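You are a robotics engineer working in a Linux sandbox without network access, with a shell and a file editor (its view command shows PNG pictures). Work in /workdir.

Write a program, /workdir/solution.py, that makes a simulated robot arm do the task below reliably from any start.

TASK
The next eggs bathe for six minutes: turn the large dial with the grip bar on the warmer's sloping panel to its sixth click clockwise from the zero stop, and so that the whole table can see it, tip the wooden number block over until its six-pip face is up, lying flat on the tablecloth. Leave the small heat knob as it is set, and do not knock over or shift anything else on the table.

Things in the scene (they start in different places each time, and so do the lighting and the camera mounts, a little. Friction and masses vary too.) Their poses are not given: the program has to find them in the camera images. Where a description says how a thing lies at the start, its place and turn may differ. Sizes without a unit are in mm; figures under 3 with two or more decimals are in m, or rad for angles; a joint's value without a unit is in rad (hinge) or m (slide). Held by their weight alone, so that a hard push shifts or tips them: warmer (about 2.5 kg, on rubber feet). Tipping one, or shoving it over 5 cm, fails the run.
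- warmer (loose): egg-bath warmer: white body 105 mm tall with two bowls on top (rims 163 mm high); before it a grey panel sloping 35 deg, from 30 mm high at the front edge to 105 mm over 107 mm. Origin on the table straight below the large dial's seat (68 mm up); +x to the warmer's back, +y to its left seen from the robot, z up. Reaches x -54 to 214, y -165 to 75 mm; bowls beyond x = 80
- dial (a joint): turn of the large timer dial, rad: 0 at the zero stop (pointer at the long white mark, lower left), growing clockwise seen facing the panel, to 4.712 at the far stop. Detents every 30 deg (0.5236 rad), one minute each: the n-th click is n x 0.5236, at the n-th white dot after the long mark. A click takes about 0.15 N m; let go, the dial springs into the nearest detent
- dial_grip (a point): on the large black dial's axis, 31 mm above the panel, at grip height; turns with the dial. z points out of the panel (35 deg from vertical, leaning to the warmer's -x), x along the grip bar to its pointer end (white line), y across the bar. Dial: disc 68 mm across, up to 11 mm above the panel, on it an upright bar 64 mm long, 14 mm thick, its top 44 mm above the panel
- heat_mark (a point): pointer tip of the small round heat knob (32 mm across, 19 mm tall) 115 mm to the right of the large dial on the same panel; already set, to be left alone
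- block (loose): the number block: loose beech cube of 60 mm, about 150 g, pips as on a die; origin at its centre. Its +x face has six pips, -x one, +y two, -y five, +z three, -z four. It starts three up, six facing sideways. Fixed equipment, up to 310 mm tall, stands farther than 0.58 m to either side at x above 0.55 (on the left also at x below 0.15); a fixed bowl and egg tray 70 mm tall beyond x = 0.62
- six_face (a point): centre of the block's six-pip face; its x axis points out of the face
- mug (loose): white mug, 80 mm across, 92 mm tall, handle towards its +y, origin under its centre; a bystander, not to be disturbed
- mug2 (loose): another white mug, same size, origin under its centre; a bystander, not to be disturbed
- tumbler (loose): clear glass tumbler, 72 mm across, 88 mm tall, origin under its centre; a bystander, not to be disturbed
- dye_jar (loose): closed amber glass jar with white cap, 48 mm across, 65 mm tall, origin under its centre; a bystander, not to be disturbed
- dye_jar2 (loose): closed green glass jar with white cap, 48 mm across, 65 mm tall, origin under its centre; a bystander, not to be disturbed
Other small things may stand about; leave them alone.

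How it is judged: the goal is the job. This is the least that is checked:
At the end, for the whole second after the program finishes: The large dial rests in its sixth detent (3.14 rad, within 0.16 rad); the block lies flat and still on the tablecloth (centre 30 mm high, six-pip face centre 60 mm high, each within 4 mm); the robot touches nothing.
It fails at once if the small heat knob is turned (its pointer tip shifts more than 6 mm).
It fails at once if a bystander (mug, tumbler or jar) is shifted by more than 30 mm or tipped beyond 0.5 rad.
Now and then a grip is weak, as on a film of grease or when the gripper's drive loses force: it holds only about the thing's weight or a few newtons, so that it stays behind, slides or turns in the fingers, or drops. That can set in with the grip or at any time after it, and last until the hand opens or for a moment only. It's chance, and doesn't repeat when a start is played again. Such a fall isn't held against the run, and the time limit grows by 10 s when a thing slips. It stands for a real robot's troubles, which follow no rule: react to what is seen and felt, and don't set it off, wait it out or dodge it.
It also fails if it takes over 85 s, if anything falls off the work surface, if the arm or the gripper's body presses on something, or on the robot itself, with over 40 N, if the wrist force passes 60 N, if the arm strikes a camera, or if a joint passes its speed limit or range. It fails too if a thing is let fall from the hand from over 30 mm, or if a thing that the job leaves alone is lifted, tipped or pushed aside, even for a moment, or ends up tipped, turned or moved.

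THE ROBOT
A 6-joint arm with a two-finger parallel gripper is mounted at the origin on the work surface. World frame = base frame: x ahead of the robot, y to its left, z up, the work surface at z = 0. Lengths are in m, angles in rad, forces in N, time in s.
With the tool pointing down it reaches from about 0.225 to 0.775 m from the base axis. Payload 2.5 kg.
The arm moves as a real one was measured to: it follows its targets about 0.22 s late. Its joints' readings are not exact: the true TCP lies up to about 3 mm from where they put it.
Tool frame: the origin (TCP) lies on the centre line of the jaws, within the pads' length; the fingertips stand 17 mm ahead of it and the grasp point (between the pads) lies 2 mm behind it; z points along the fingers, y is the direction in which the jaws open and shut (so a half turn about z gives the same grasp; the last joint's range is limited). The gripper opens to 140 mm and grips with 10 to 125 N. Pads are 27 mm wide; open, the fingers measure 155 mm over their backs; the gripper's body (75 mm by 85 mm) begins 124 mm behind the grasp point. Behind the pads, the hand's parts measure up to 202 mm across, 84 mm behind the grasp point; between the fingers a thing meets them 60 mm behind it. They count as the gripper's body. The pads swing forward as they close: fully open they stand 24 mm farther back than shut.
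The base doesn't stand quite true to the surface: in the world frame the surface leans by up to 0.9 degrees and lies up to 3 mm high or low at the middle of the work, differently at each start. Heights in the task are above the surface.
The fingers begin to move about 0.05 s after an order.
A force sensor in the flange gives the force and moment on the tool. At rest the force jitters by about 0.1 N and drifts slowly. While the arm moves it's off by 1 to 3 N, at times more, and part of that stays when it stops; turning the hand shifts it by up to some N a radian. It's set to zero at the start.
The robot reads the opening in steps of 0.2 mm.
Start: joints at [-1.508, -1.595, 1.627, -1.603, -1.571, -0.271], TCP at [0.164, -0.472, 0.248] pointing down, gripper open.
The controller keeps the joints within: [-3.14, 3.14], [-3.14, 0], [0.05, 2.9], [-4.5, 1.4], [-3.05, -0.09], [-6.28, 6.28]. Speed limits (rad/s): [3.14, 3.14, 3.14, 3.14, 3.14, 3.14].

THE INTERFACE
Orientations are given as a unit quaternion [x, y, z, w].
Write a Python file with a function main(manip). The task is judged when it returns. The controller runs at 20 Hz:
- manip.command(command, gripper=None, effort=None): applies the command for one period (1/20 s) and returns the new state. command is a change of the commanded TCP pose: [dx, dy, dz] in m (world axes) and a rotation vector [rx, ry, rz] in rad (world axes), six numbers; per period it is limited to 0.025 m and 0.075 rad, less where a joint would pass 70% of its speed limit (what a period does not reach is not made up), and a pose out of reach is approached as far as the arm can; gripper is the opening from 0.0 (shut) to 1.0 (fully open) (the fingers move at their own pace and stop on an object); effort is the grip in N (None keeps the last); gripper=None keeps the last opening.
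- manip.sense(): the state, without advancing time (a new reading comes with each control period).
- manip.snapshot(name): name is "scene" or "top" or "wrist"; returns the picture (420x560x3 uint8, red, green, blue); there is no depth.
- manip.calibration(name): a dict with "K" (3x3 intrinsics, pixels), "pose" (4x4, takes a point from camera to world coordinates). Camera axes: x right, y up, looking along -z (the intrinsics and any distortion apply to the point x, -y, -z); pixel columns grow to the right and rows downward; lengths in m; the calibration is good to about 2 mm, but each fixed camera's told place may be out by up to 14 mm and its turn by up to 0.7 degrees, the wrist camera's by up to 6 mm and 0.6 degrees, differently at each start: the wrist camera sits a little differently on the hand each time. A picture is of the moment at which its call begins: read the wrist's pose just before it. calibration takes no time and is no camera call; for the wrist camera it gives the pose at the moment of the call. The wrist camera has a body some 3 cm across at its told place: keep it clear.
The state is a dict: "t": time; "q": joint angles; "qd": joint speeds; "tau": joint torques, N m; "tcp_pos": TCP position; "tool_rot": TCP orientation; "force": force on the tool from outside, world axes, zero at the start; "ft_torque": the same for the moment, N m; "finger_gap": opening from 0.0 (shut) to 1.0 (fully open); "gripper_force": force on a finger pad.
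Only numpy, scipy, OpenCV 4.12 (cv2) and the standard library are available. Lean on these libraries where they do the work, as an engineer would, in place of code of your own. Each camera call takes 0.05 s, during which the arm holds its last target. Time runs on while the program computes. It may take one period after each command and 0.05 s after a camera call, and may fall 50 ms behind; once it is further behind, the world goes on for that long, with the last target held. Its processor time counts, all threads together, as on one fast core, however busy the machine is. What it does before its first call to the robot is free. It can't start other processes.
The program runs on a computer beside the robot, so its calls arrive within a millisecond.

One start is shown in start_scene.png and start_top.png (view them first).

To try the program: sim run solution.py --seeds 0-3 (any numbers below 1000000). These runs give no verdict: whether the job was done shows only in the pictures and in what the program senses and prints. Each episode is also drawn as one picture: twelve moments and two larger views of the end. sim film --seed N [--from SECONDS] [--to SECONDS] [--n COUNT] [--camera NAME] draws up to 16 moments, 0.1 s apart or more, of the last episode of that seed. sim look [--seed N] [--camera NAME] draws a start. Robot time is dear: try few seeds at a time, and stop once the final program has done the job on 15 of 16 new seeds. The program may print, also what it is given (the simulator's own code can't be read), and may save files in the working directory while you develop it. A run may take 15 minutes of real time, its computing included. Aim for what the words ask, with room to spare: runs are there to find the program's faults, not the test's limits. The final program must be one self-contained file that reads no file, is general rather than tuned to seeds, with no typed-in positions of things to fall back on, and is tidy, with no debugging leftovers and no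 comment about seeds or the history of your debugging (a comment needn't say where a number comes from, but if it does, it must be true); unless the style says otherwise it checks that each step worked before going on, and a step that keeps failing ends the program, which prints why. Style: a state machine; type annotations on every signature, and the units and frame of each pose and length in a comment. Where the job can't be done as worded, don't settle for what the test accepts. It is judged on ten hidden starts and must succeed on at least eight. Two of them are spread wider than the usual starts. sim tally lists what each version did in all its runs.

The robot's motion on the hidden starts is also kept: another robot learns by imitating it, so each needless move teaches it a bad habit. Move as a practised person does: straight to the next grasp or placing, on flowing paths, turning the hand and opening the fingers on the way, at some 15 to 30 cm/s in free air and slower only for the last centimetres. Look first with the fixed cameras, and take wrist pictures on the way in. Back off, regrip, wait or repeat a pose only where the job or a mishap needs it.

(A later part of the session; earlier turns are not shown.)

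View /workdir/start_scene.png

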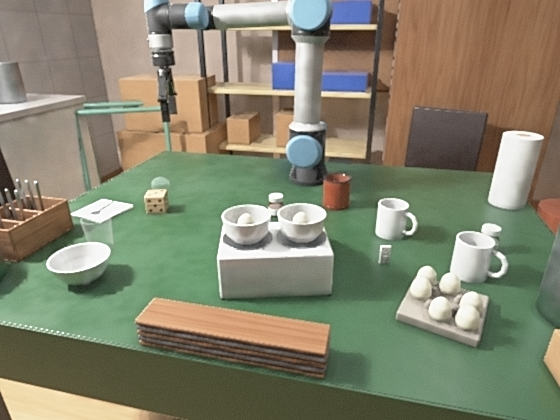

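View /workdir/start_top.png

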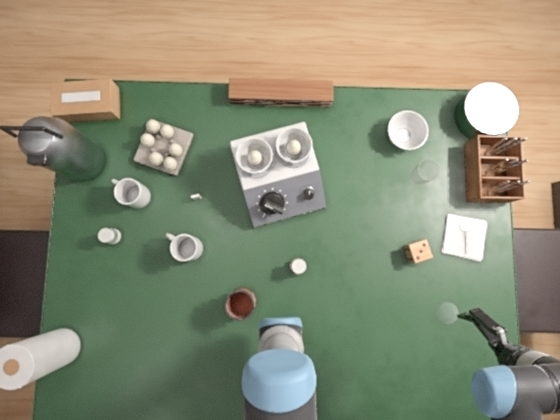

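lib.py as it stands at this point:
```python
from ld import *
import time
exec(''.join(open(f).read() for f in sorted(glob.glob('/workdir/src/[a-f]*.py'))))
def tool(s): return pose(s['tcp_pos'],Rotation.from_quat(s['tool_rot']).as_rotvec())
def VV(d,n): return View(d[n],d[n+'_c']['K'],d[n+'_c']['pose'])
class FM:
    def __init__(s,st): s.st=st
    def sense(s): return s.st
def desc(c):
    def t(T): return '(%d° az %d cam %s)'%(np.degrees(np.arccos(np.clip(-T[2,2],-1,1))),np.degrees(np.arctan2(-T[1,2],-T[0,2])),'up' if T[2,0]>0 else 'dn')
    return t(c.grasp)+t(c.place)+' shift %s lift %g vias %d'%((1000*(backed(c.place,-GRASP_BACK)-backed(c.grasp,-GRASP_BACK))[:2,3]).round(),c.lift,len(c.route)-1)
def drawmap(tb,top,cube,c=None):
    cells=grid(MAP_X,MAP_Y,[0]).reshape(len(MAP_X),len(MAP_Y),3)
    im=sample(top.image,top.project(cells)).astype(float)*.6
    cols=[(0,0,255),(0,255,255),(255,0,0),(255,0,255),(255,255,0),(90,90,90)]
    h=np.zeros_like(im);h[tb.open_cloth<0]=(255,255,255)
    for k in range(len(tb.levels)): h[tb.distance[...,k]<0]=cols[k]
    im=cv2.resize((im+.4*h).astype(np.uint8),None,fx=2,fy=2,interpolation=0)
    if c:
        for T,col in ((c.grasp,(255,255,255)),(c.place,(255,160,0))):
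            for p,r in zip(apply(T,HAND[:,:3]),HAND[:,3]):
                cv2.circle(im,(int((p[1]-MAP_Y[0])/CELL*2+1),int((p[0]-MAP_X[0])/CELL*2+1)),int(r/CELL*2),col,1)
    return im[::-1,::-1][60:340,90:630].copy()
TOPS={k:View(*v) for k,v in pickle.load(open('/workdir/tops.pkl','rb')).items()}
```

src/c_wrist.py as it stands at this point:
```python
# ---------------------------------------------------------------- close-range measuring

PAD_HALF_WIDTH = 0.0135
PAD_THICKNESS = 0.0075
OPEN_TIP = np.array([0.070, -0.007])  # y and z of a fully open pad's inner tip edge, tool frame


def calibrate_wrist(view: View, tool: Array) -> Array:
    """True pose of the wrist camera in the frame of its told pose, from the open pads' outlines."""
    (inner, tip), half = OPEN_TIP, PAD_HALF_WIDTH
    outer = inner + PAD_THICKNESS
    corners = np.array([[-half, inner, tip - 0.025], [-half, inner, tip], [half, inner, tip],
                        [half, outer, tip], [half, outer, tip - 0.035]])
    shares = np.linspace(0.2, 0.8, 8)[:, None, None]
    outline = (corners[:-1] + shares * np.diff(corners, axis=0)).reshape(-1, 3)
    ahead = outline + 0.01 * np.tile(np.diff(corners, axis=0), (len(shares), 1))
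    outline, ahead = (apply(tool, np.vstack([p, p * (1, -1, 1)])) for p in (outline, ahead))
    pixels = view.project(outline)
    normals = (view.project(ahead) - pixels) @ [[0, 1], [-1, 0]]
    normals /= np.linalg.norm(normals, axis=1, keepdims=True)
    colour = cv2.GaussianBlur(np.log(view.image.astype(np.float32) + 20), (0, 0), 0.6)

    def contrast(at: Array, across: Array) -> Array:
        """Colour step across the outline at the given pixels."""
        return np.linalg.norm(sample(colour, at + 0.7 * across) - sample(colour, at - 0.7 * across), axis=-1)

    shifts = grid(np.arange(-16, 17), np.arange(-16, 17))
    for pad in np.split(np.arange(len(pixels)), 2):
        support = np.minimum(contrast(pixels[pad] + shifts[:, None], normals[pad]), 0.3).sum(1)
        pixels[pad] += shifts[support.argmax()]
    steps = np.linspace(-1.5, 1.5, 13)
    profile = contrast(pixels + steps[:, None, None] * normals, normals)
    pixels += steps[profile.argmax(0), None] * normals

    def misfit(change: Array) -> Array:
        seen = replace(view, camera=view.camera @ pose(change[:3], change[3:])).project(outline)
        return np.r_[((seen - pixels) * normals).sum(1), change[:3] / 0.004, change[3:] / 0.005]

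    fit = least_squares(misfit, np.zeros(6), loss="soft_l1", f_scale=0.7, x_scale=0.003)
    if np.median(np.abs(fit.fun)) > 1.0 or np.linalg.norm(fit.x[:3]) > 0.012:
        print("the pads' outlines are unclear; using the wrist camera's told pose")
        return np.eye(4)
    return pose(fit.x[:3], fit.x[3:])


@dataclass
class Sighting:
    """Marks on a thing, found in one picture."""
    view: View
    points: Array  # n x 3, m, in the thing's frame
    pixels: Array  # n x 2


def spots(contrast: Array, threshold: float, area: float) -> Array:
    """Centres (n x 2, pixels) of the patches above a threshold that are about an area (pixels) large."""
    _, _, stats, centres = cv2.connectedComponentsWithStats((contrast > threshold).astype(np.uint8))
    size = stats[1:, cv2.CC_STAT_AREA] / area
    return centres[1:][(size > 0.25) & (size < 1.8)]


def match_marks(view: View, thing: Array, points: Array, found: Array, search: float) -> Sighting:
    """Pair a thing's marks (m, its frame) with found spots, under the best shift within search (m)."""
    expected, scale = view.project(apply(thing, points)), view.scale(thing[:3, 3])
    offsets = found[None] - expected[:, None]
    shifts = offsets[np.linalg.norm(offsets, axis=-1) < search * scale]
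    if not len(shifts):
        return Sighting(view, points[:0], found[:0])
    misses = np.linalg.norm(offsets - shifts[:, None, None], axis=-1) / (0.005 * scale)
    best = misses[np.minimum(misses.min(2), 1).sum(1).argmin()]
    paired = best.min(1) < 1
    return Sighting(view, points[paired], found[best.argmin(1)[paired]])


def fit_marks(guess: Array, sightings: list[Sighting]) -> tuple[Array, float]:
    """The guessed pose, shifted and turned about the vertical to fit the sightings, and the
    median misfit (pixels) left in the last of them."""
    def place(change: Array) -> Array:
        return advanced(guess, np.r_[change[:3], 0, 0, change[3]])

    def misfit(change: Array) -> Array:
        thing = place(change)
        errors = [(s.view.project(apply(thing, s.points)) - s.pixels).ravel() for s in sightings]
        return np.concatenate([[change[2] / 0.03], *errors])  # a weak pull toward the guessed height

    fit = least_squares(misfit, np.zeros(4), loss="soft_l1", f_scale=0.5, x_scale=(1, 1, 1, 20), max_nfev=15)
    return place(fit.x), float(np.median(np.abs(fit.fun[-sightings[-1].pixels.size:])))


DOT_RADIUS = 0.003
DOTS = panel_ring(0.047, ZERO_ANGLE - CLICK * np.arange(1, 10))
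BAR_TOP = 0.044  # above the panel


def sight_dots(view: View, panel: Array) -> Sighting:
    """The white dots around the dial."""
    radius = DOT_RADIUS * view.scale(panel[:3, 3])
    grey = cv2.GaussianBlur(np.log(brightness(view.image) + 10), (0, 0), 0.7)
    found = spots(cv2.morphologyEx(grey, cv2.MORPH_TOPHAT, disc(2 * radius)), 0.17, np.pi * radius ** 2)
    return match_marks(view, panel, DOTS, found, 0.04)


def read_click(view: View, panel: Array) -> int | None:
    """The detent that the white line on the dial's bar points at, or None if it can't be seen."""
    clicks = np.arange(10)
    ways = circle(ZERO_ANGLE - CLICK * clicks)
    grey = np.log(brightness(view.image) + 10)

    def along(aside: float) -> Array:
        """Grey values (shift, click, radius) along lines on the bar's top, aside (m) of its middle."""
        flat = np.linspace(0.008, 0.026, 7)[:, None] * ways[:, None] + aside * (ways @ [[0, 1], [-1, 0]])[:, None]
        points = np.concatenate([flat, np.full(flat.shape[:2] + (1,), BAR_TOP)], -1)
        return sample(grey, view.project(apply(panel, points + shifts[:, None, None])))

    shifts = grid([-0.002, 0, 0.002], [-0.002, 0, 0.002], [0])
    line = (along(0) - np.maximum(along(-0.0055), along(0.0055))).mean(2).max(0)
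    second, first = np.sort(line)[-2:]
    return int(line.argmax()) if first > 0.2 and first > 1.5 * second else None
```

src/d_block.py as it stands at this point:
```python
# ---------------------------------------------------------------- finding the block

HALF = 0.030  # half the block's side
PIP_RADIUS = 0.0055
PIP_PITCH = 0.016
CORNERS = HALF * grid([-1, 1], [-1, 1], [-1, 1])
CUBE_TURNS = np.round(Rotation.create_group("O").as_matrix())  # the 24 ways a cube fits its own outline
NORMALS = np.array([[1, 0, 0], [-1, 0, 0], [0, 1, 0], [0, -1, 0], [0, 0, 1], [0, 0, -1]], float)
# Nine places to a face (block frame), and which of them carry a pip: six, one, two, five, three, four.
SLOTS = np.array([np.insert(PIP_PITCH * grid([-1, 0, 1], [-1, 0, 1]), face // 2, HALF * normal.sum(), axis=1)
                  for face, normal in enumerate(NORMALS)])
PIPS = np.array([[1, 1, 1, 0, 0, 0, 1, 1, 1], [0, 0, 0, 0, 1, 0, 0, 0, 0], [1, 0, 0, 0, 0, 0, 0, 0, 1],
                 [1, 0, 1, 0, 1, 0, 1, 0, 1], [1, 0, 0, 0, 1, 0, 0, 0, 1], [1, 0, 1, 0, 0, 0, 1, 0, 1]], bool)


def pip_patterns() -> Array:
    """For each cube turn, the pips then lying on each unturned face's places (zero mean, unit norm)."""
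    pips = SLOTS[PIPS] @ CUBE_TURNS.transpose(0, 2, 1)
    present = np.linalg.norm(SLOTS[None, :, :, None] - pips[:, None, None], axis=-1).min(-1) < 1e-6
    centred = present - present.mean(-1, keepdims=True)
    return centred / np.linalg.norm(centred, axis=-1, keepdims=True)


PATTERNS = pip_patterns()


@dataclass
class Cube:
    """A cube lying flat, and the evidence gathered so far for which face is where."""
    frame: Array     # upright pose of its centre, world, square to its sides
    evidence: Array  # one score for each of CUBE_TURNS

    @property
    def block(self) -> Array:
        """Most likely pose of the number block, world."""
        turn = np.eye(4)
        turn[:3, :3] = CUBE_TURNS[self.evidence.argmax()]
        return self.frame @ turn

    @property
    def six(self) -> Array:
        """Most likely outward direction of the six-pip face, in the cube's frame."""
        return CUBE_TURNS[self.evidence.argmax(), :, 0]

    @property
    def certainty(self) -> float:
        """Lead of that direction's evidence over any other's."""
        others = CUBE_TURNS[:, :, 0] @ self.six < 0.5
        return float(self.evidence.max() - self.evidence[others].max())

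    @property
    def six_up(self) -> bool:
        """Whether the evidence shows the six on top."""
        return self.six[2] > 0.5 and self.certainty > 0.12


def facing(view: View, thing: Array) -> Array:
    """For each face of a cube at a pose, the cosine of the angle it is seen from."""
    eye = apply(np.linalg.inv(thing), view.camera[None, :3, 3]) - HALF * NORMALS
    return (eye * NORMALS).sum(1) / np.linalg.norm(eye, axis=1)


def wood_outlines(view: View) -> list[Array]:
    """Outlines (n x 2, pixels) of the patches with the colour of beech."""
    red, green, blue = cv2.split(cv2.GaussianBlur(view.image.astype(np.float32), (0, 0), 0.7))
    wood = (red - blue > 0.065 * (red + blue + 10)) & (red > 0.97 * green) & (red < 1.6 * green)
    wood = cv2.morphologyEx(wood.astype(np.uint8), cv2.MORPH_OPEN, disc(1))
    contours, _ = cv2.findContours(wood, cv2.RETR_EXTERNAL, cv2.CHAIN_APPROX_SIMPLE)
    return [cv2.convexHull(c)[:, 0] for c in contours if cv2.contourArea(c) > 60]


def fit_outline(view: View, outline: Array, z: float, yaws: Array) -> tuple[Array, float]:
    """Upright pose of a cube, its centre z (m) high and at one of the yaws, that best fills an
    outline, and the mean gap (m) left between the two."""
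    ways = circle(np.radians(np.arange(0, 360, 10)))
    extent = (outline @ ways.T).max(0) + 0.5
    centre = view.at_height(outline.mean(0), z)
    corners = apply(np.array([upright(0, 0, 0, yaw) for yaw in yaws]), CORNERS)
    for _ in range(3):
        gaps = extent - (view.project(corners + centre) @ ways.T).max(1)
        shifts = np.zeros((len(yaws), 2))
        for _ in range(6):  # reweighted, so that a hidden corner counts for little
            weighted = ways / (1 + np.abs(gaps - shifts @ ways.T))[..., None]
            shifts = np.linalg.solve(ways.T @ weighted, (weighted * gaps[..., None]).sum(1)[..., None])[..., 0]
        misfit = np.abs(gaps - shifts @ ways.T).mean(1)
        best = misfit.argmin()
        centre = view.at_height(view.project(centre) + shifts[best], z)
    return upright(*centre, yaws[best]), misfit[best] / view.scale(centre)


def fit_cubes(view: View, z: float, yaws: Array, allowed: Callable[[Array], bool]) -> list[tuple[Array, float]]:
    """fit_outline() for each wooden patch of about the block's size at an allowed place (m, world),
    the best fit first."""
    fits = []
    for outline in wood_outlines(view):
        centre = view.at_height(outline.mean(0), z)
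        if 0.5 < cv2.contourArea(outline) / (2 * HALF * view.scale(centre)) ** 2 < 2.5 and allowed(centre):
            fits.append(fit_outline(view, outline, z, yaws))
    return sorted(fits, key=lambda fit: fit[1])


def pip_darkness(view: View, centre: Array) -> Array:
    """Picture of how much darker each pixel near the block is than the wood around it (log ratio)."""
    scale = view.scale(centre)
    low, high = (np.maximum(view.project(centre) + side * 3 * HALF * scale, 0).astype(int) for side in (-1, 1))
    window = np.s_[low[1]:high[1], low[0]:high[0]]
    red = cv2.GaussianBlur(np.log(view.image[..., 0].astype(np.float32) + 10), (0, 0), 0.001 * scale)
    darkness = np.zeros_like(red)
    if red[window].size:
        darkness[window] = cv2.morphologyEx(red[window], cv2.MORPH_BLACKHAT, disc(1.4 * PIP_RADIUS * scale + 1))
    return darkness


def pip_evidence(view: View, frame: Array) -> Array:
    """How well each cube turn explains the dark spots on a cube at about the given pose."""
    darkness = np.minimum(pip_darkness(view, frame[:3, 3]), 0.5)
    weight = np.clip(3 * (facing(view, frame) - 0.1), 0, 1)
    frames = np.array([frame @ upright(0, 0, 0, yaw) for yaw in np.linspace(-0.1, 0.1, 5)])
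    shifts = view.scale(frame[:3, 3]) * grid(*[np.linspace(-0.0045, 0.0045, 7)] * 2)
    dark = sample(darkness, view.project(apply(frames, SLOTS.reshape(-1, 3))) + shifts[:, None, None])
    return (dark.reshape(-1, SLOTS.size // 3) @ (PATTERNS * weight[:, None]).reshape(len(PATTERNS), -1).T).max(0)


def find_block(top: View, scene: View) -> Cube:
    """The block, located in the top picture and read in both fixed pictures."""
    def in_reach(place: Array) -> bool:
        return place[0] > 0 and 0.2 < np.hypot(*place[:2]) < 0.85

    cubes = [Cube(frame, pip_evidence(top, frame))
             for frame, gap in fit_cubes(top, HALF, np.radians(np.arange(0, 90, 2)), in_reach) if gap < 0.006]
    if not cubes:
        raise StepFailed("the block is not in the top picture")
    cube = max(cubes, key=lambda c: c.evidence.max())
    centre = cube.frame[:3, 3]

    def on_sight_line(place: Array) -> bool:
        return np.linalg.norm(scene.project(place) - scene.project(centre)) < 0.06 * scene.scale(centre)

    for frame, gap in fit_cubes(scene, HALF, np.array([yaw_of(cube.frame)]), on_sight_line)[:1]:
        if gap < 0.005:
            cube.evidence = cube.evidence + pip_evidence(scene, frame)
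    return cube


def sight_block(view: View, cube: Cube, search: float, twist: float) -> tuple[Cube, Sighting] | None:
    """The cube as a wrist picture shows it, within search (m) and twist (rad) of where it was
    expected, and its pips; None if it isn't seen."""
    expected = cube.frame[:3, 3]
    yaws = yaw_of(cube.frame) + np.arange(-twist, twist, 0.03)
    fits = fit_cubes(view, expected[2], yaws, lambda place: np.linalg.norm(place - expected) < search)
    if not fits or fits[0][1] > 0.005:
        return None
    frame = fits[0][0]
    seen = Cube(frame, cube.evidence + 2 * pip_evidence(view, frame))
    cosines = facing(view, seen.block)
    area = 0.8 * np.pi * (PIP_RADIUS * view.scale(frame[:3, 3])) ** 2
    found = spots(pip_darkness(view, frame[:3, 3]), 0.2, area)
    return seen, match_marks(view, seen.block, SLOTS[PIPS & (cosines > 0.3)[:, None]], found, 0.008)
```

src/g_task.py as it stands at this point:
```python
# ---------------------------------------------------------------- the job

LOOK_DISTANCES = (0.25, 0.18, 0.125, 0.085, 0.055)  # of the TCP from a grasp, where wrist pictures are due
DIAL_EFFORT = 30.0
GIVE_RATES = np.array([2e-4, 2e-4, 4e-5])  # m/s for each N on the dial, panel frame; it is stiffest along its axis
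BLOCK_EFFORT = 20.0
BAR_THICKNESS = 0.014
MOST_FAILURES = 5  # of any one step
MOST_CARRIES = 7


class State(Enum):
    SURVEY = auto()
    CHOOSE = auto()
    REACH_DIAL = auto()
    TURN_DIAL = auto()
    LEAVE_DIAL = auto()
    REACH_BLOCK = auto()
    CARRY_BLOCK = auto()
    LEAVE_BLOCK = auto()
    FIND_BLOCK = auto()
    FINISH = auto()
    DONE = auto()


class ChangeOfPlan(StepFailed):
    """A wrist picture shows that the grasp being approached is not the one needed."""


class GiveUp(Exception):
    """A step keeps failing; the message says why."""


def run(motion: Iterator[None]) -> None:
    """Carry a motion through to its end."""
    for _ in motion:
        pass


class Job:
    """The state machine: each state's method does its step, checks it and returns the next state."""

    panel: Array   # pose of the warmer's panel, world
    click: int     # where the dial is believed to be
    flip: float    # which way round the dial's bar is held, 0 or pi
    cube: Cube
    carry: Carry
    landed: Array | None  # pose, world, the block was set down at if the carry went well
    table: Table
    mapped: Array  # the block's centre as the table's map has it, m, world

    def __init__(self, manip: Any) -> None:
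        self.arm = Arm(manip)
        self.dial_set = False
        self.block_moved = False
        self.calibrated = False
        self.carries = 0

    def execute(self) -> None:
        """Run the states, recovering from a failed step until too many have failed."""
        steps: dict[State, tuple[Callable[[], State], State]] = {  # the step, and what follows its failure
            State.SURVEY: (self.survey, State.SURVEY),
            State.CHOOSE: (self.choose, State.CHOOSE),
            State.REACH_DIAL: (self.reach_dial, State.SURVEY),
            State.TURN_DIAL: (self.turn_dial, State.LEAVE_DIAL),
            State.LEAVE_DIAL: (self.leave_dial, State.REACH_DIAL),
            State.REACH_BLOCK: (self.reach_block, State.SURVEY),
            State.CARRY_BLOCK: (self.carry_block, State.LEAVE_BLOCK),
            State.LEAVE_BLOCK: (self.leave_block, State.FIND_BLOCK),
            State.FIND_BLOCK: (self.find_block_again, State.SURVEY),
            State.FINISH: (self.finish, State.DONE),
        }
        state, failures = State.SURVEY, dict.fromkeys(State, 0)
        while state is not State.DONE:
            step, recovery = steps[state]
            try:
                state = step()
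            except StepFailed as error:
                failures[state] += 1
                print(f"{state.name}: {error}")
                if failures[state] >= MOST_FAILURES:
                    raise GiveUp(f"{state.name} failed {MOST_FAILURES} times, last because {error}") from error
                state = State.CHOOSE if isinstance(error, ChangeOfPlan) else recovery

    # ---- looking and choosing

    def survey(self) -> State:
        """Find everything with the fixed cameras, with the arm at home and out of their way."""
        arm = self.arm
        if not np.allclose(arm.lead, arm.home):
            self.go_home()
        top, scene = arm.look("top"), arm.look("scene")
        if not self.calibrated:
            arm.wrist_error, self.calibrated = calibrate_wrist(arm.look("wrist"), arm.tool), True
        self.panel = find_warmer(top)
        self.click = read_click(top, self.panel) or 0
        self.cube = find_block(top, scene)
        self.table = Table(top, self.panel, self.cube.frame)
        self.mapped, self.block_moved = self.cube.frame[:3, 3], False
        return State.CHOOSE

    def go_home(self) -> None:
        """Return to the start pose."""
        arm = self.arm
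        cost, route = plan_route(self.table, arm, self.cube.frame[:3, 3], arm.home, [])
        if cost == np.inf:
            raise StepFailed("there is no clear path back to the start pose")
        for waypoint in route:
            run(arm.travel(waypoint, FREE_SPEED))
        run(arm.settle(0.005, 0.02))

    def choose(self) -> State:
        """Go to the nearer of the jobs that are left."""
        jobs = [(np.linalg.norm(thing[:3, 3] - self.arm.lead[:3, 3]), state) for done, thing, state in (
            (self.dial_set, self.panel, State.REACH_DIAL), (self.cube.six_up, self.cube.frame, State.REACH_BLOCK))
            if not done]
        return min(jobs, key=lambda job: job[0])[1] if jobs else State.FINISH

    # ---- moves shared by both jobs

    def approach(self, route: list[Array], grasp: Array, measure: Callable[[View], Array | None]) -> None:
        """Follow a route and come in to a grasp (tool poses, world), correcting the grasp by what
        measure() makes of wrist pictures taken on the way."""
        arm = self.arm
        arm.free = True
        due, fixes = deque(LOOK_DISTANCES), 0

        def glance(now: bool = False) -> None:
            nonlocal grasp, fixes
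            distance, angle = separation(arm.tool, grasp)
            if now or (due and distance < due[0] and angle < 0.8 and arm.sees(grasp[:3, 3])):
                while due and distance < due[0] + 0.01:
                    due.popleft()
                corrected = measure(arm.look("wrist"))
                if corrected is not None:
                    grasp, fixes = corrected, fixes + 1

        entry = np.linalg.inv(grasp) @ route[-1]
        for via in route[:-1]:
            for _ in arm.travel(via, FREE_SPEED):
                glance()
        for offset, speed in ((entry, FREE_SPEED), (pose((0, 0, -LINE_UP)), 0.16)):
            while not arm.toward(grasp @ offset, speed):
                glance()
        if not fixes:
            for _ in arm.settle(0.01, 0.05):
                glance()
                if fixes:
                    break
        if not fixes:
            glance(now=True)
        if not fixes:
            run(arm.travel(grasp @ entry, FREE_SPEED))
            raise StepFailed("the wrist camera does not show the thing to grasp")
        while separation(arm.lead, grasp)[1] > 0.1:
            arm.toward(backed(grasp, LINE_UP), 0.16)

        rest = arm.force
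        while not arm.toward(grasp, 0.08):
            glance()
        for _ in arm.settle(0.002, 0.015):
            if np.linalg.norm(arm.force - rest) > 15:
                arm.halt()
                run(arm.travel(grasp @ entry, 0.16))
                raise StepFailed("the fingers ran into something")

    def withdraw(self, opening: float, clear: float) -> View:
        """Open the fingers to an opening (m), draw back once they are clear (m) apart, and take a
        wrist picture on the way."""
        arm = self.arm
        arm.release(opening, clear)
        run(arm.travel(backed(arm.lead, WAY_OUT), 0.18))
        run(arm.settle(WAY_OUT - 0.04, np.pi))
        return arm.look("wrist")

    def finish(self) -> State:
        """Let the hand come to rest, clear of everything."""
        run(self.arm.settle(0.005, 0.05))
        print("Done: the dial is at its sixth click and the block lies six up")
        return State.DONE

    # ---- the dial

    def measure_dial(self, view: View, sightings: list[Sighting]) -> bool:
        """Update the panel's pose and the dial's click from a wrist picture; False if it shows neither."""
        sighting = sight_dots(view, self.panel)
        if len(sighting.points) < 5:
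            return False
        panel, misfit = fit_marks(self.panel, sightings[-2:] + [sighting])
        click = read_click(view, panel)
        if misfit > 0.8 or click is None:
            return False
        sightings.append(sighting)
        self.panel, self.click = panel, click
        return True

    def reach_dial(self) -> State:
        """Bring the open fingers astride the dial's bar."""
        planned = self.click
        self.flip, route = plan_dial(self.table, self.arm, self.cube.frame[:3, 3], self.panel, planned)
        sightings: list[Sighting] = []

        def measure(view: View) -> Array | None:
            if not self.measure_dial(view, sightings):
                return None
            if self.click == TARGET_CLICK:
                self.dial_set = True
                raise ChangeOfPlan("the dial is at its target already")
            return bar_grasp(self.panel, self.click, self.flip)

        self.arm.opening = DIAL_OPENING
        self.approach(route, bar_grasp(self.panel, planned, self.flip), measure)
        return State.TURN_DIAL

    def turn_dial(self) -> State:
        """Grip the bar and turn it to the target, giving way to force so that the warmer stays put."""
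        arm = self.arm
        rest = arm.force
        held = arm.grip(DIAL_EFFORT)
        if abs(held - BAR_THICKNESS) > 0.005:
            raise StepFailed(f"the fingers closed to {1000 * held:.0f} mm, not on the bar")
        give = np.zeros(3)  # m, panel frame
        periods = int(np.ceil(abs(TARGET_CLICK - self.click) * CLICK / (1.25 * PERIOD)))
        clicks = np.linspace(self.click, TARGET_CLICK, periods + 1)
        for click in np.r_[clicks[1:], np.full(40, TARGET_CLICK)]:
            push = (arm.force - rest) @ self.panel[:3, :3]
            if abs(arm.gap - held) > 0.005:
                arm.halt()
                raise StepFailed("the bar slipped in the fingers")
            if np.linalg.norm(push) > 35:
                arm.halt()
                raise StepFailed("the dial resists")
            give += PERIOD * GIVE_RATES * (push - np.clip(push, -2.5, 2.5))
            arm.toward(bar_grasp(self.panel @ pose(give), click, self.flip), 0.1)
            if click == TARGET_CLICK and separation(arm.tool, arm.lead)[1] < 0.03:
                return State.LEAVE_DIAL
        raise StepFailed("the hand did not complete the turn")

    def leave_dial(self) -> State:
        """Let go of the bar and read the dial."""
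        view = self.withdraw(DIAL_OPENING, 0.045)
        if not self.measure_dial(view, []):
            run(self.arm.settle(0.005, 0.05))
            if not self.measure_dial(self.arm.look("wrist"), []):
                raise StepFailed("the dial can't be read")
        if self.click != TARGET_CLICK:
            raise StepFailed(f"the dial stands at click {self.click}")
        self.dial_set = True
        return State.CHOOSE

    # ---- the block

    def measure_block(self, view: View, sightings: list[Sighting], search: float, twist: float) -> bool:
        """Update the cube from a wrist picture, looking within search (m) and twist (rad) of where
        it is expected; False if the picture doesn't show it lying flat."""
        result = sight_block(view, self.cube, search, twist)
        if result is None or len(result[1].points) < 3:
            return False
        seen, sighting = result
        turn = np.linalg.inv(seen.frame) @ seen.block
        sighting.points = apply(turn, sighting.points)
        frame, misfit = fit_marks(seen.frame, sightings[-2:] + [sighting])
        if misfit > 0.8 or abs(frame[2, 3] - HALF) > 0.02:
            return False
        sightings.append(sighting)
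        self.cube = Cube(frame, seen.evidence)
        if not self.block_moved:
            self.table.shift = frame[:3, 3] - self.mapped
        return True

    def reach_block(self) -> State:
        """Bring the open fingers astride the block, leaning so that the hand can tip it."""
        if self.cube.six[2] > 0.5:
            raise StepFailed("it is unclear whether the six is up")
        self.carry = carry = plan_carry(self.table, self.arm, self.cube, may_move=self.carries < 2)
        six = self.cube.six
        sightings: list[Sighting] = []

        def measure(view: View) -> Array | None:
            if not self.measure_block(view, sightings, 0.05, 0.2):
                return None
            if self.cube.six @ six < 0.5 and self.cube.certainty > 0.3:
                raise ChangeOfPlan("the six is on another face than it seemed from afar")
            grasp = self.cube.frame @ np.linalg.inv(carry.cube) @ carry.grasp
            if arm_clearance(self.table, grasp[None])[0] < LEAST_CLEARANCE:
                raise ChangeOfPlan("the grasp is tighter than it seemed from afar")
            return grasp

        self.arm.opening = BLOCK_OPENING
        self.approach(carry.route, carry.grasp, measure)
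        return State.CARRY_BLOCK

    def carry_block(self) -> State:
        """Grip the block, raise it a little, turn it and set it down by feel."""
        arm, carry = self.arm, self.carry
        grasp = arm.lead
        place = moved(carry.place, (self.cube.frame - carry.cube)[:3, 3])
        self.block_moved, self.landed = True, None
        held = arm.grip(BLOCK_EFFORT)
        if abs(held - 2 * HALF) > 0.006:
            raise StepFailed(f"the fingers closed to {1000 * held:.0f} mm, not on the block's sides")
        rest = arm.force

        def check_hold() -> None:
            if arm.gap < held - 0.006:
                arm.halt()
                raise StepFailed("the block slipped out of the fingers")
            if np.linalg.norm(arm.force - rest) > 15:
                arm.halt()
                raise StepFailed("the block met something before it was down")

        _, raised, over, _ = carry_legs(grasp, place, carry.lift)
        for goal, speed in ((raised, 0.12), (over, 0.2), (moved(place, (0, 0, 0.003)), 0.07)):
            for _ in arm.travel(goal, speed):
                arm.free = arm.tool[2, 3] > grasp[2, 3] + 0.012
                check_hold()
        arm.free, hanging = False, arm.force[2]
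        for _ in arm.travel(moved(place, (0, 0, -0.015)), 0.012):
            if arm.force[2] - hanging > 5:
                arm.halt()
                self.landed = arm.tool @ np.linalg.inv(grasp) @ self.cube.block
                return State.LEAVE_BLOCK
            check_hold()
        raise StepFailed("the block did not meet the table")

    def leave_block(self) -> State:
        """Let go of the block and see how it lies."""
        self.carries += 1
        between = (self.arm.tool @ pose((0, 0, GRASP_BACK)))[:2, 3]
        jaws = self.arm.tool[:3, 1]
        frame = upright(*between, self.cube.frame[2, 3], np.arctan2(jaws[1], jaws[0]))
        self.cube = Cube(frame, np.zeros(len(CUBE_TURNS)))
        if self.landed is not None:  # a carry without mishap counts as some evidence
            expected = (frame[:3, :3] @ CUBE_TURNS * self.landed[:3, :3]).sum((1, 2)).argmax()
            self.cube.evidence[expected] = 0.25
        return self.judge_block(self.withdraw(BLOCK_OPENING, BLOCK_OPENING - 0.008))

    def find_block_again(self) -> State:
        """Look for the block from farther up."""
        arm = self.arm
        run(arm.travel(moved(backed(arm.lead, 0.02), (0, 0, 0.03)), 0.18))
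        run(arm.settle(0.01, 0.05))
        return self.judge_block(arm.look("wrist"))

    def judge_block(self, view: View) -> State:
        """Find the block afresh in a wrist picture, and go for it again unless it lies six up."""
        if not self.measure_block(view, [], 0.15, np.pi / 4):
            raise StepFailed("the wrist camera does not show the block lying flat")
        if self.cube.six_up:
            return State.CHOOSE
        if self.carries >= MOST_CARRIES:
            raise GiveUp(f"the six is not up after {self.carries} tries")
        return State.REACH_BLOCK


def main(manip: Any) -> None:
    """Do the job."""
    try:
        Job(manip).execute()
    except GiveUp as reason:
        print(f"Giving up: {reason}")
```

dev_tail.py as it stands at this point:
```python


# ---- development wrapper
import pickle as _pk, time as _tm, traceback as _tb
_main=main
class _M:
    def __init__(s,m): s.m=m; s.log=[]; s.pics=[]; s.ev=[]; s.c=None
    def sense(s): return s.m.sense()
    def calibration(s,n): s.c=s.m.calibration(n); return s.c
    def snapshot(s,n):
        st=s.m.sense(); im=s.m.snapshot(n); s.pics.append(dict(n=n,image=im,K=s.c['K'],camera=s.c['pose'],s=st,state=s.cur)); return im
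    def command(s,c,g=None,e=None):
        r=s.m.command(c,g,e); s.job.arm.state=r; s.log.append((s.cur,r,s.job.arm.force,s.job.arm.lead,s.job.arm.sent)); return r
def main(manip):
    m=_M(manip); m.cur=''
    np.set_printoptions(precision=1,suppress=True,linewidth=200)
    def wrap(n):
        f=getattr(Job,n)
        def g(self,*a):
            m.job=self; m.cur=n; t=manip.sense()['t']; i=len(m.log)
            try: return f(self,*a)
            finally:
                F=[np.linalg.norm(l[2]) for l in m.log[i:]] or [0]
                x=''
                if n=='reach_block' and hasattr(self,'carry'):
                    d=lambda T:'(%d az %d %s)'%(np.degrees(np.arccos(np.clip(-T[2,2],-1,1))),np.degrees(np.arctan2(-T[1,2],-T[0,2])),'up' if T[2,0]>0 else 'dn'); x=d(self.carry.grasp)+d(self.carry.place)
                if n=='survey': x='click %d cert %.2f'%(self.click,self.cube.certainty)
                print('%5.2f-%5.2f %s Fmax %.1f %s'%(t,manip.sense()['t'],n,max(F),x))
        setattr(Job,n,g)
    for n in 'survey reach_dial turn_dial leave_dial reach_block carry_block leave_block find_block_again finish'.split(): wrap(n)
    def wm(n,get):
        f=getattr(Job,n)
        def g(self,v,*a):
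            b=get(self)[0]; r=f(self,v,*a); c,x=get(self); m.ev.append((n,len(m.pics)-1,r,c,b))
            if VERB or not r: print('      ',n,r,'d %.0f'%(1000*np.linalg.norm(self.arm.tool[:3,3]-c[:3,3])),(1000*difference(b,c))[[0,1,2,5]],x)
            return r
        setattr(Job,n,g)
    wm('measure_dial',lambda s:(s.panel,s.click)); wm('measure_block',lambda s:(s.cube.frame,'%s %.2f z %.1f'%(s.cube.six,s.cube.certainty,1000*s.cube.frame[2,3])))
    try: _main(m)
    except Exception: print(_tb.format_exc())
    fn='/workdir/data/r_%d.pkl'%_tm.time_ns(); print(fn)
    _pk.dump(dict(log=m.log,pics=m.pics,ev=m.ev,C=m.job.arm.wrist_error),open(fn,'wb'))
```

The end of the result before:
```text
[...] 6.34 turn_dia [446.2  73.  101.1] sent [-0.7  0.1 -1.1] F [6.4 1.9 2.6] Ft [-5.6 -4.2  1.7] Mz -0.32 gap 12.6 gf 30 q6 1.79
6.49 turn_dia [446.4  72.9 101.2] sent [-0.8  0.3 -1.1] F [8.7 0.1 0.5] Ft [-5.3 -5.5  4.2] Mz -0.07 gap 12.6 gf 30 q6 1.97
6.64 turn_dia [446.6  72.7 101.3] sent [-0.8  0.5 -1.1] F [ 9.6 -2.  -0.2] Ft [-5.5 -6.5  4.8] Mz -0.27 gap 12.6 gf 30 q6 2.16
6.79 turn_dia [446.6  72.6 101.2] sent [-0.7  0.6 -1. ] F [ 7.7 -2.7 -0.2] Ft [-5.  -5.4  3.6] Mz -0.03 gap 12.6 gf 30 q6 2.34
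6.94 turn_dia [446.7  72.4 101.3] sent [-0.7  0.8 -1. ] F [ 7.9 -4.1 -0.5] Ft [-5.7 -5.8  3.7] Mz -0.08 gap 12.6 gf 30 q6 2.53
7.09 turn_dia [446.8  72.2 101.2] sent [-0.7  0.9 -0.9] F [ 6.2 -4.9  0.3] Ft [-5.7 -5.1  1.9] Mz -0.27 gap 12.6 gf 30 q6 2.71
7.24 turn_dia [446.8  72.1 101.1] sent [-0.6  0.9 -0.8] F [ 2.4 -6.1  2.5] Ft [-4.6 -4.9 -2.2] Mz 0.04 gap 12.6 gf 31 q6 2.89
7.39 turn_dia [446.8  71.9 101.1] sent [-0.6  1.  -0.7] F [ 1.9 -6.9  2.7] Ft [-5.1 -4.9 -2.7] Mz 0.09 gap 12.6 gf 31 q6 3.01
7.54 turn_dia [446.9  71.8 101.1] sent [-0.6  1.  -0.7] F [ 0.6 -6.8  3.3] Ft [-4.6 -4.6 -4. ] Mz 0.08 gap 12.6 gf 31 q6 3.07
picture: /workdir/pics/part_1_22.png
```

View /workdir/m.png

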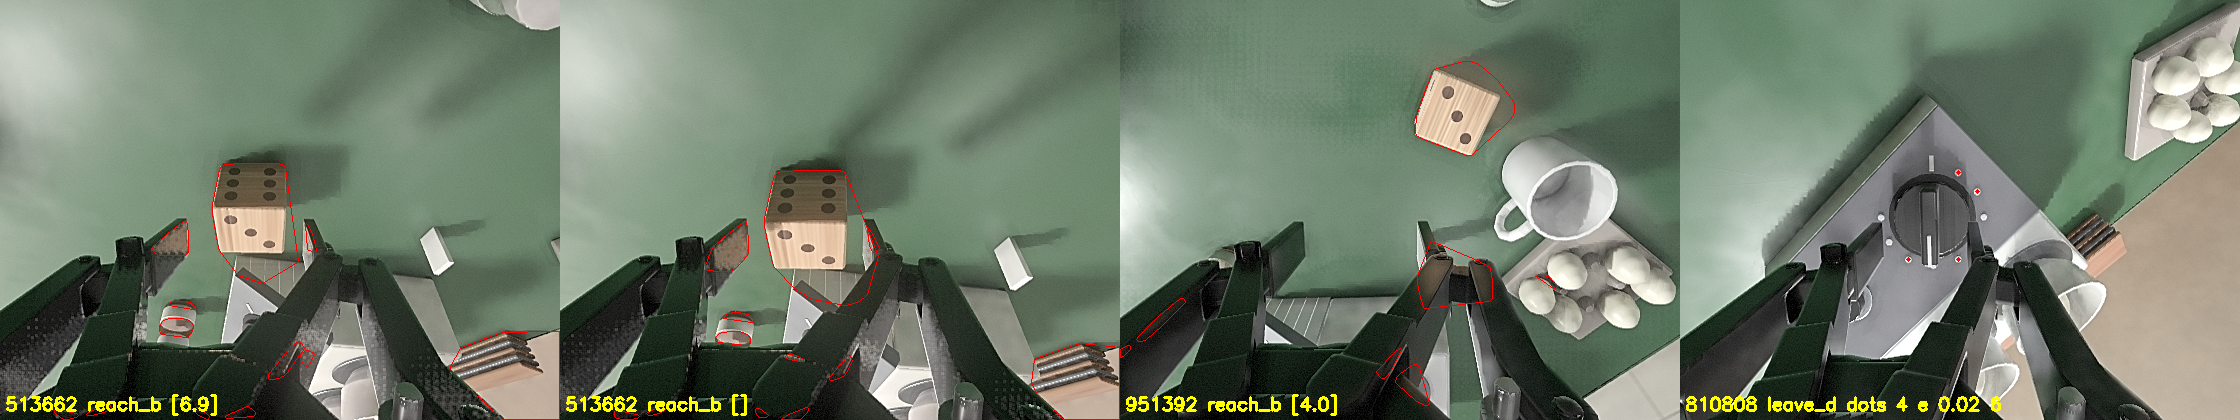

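```bash
cd /workdir; python3 - <<'E'
def R(a,b):
    global s
    assert s.count(a)==1,a
    s=s.replace(a,b)
s=open('src/c_wrist.py').read()
a=s.index("def spots(");b=s.index("def match_marks")
spots=s[a:b];s=s[:a]+s[b:]
a=s.index("    grey = cv2.GaussianBlur(np.log(brightness(view.image) + 10), (0, 0), 0.7)");b=s.index("def read_click")
s=s[:a]+'''    grey = cv2.GaussianBlur(np.log(brightness(view.image) + 10), (0, 0), 0.6 * radius)
    peaks = (grey == cv2.dilate(grey, disc(1.5 * radius))) & (grey - cv2.GaussianBlur(grey, (0, 0), 1.5 * radius) > 0.04)
    found = np.argwhere(peaks)[:, ::-1].astype(float)
    if len(found):
        middle = grey[peaks]
        before, after = (sample(grey, found + side * np.eye(2)[:, None]) for side in (-1, 1))
        found += (0.5 * (before - after) / np.minimum(before + after - 2 * middle, -1e-6)).T
    return match_marks(view, panel, DOTS, found, 0.04)


'''+s[b:]
R('''    offsets = found[None] - expected[:, None]
''','''    found = found[np.linalg.norm(found - view.project(thing[:3, 3]), axis=1) < (search + 0.06) * scale]
    offsets = found[None] - expected[:, None]
''')
open('src/c_wrist.py','w').write(s)

s=open('src/d_block.py').read()
a=s.index("    wood = (red - blue");b=s.index("def fit_outline")
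s=s[:a]+'''    outlines = []
    for warmth in (0.065, 0.12):  # the stricter one drops white things that the block throws its colour on
        wood = (red - blue > warmth * (red + blue + 10)) & (red > 0.97 * green) & (red < 1.6 * green)
        wood = cv2.morphologyEx(wood.astype(np.uint8), cv2.MORPH_OPEN, disc(1))
        contours, _ = cv2.findContours(wood, cv2.RETR_EXTERNAL, cv2.CHAIN_APPROX_SIMPLE)
        outlines += [cv2.convexHull(c)[:, 0] for c in contours if cv2.contourArea(c) > 60]
    return outlines


'''+s[b:]
a=s.index("    if not fits or fits[0][1] > 0.005:")
s=s[:a]+'''    frames = [cube.frame] + [frame for frame, gap in fits[:2] if gap < 0.005]
    evidence, frame = max(((pip_evidence(view, frame), frame) for frame in frames), key=lambda pair: pair[0].max())
    if evidence.max() < 0.25:
        return None
    seen = Cube(frame, cube.evidence + 2 * evidence)
    _, _, stats, centres = cv2.connectedComponentsWithStats((pip_darkness(view, frame[:3, 3]) > 0.2).astype(np.uint8))
    size = stats[:, cv2.CC_STAT_AREA] / (np.pi * (PIP_RADIUS * view.scale(frame[:3, 3])) ** 2)
    pips = SLOTS[PIPS & (facing(view, seen.block) > 0.3)[:, None]]
    return seen, match_marks(view, seen.block, pips, centres[(size > 0.2) & (size < 1.5)], 0.008)
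'''
R('''    cubes = [Cube(frame, pip_evidence(top, frame))
             for frame, gap in fit_cubes(top, HALF, np.radians(np.arange(0, 90, 2)), in_reach) if gap < 0.006]
    if not cubes:
        raise StepFailed("the block is not in the top picture")
    cube = max(cubes, key=lambda c: c.evidence.max())
''','''    cubes = (Cube(frame, pip_evidence(top, frame))
             for frame, gap in fit_cubes(top, HALF, np.radians(np.arange(0, 90, 2)), in_reach) if gap < 0.006)
    cube = next((cube for cube in cubes if cube.evidence.max() > 0.25), None)
    if cube is None:
        raise StepFailed("the block is not in the top picture")
''')
open('src/d_block.py','w').write(s)

s=open('src/g_task.py').read()
R('''        held = arm.grip(BLOCK_EFFORT)
''','''        rest = arm.force
        held = arm.grip(BLOCK_EFFORT)
''')
R('''block's sides")
        rest = arm.force
''','''block's sides")
''')
R('''            if np.linalg.norm(arm.force - rest) > 15:
                arm.halt()
                raise StepFailed("the block met''','''            if np.linalg.norm(arm.force - rest) > (8 if arm.free else 20):
                arm.halt()
                raise StepFailed("the block met''')
R("arm.free = arm.tool[2, 3] > grasp[2, 3] + 0.012","arm.free = arm.tool[2, 3] > grasp[2, 3] + 0.008")
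R("(0, 0, 0.003)), 0.07)","(0, 0, 0.005)), 0.07)")
open('src/g_task.py','w').write(s)
s=open('dev_tail.py').read()
R("    fn='/workdir/data","    m.cur='end'\n    for n in ('top','scene'): m.calibration(n); m.snapshot(n)\n    fn='/workdir/data")
open('dev_tail.py','w').write(s)
E
cat > rp.py <<'E'
from lib import *
exec(open('src/g_task.py').read())
# replay all saved wrist pictures through the present measuring code
nb=nd=0;T=[];W=[]
for f in sorted(glob.glob('data/r_*')):
    r=pickle.load(open(f,'rb'))
    for n,i,ok,c,b in r['ev']:
        p=r['pics'][i];v=View(p['image'],p['K'],p['camera']@r['C']);t=time.time()
        if n=='measure_dial':
            s=sight_dots(v,b);nd+=1
            if len(s.points)<5: print(f[-10:],'dial few',len(s.points),ok);continue
            P,e=fit_marks(b,[s]);k=read_click(v,P);d=1000*difference(c,P)[:3]
            if k is None or e>.4 or np.linalg.norm(d)>2.5 or not ok: print(f[-10:],'dial',len(s.points),round(e,2),k,ok,d)
        else:
            nb+=1;res=sight_block(v,Cube(b,np.zeros(24)),.05,.2 if p['state']=='reach_block' else .8)
            if res is None or len(res[1].points)<3: print(f[-10:],'block none',ok,res and len(res[1].points));continue
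            P,e=fit_marks(res[0].block,[res[1]]);d=1000*difference(c,P)[:3];W.append(res[0].evidence.max()/2)
            if e>.4 or np.linalg.norm(d)>3 or not ok: print(f[-10:],'block',p['state'],len(res[1].points),round(e,2),ok,d)
        T.append(time.time()-t)
print(nb,nd,np.percentile(T,[50,100]),np.percentile(W,[0,5,50]))
ev=[]
for k,v in TOPS.items():
    c=find_block(v,VV(D[k],'scene') if k<100 else replace(VV(D[0],'scene'),image=0*v.image));ev.append(c.evidence.max())
    if k<100 and c.certainty<.2 or c.block[2,2]<.9 or yaw_of(c.block)<0: print(k,round(c.certainty,2),round(np.degrees(yaw_of(c.block))),c.block[2,2])
print(min(ev))
E
python3 rp.py
```

```text
482743.pkl dial 5 0.28 None False [-7.6738 -5.0392  7.1645]
482743.pkl dial 8 0.15 None False [-6.8472 -2.022   5.1512]
247413.pkl block reach_block 9 0.65 True [-0.  0.  0.]
247413.pkl block reach_block 4 0.16 False [-0.2232 -0.7083 -0.0686]
128781.pkl block reach_block 9 0.08 True [-1.1021 -2.3197 -3.1334]
513662.pkl block reach_block 3 0.06 True [-1.7491  0.9578  3.5869]
513662.pkl block reach_block 8 0.16 False [-0.9128  0.6811  0.6765]
513662.pkl block reach_block 8 0.12 False [-1.1037  1.1467  0.649 ]
951392.pkl block reach_block 3 0.02 False [ 0.4411  0.4821 -1.1055]
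810808.pkl dial 8 0.13 6 False [-1.5282  0.8877  1.0668]
61 49 [0.0229 0.0478] [0.6468 0.6654 1.1148]
111 0.0 -68 1.0
177 0.0 -56 1.0
200 0.0 -118 1.0
3 0.05 72 1.0
4 0.02 42 1.0
13 0.04 36 1.0
22 0.05 124 1.0
0.39638541969952756
```

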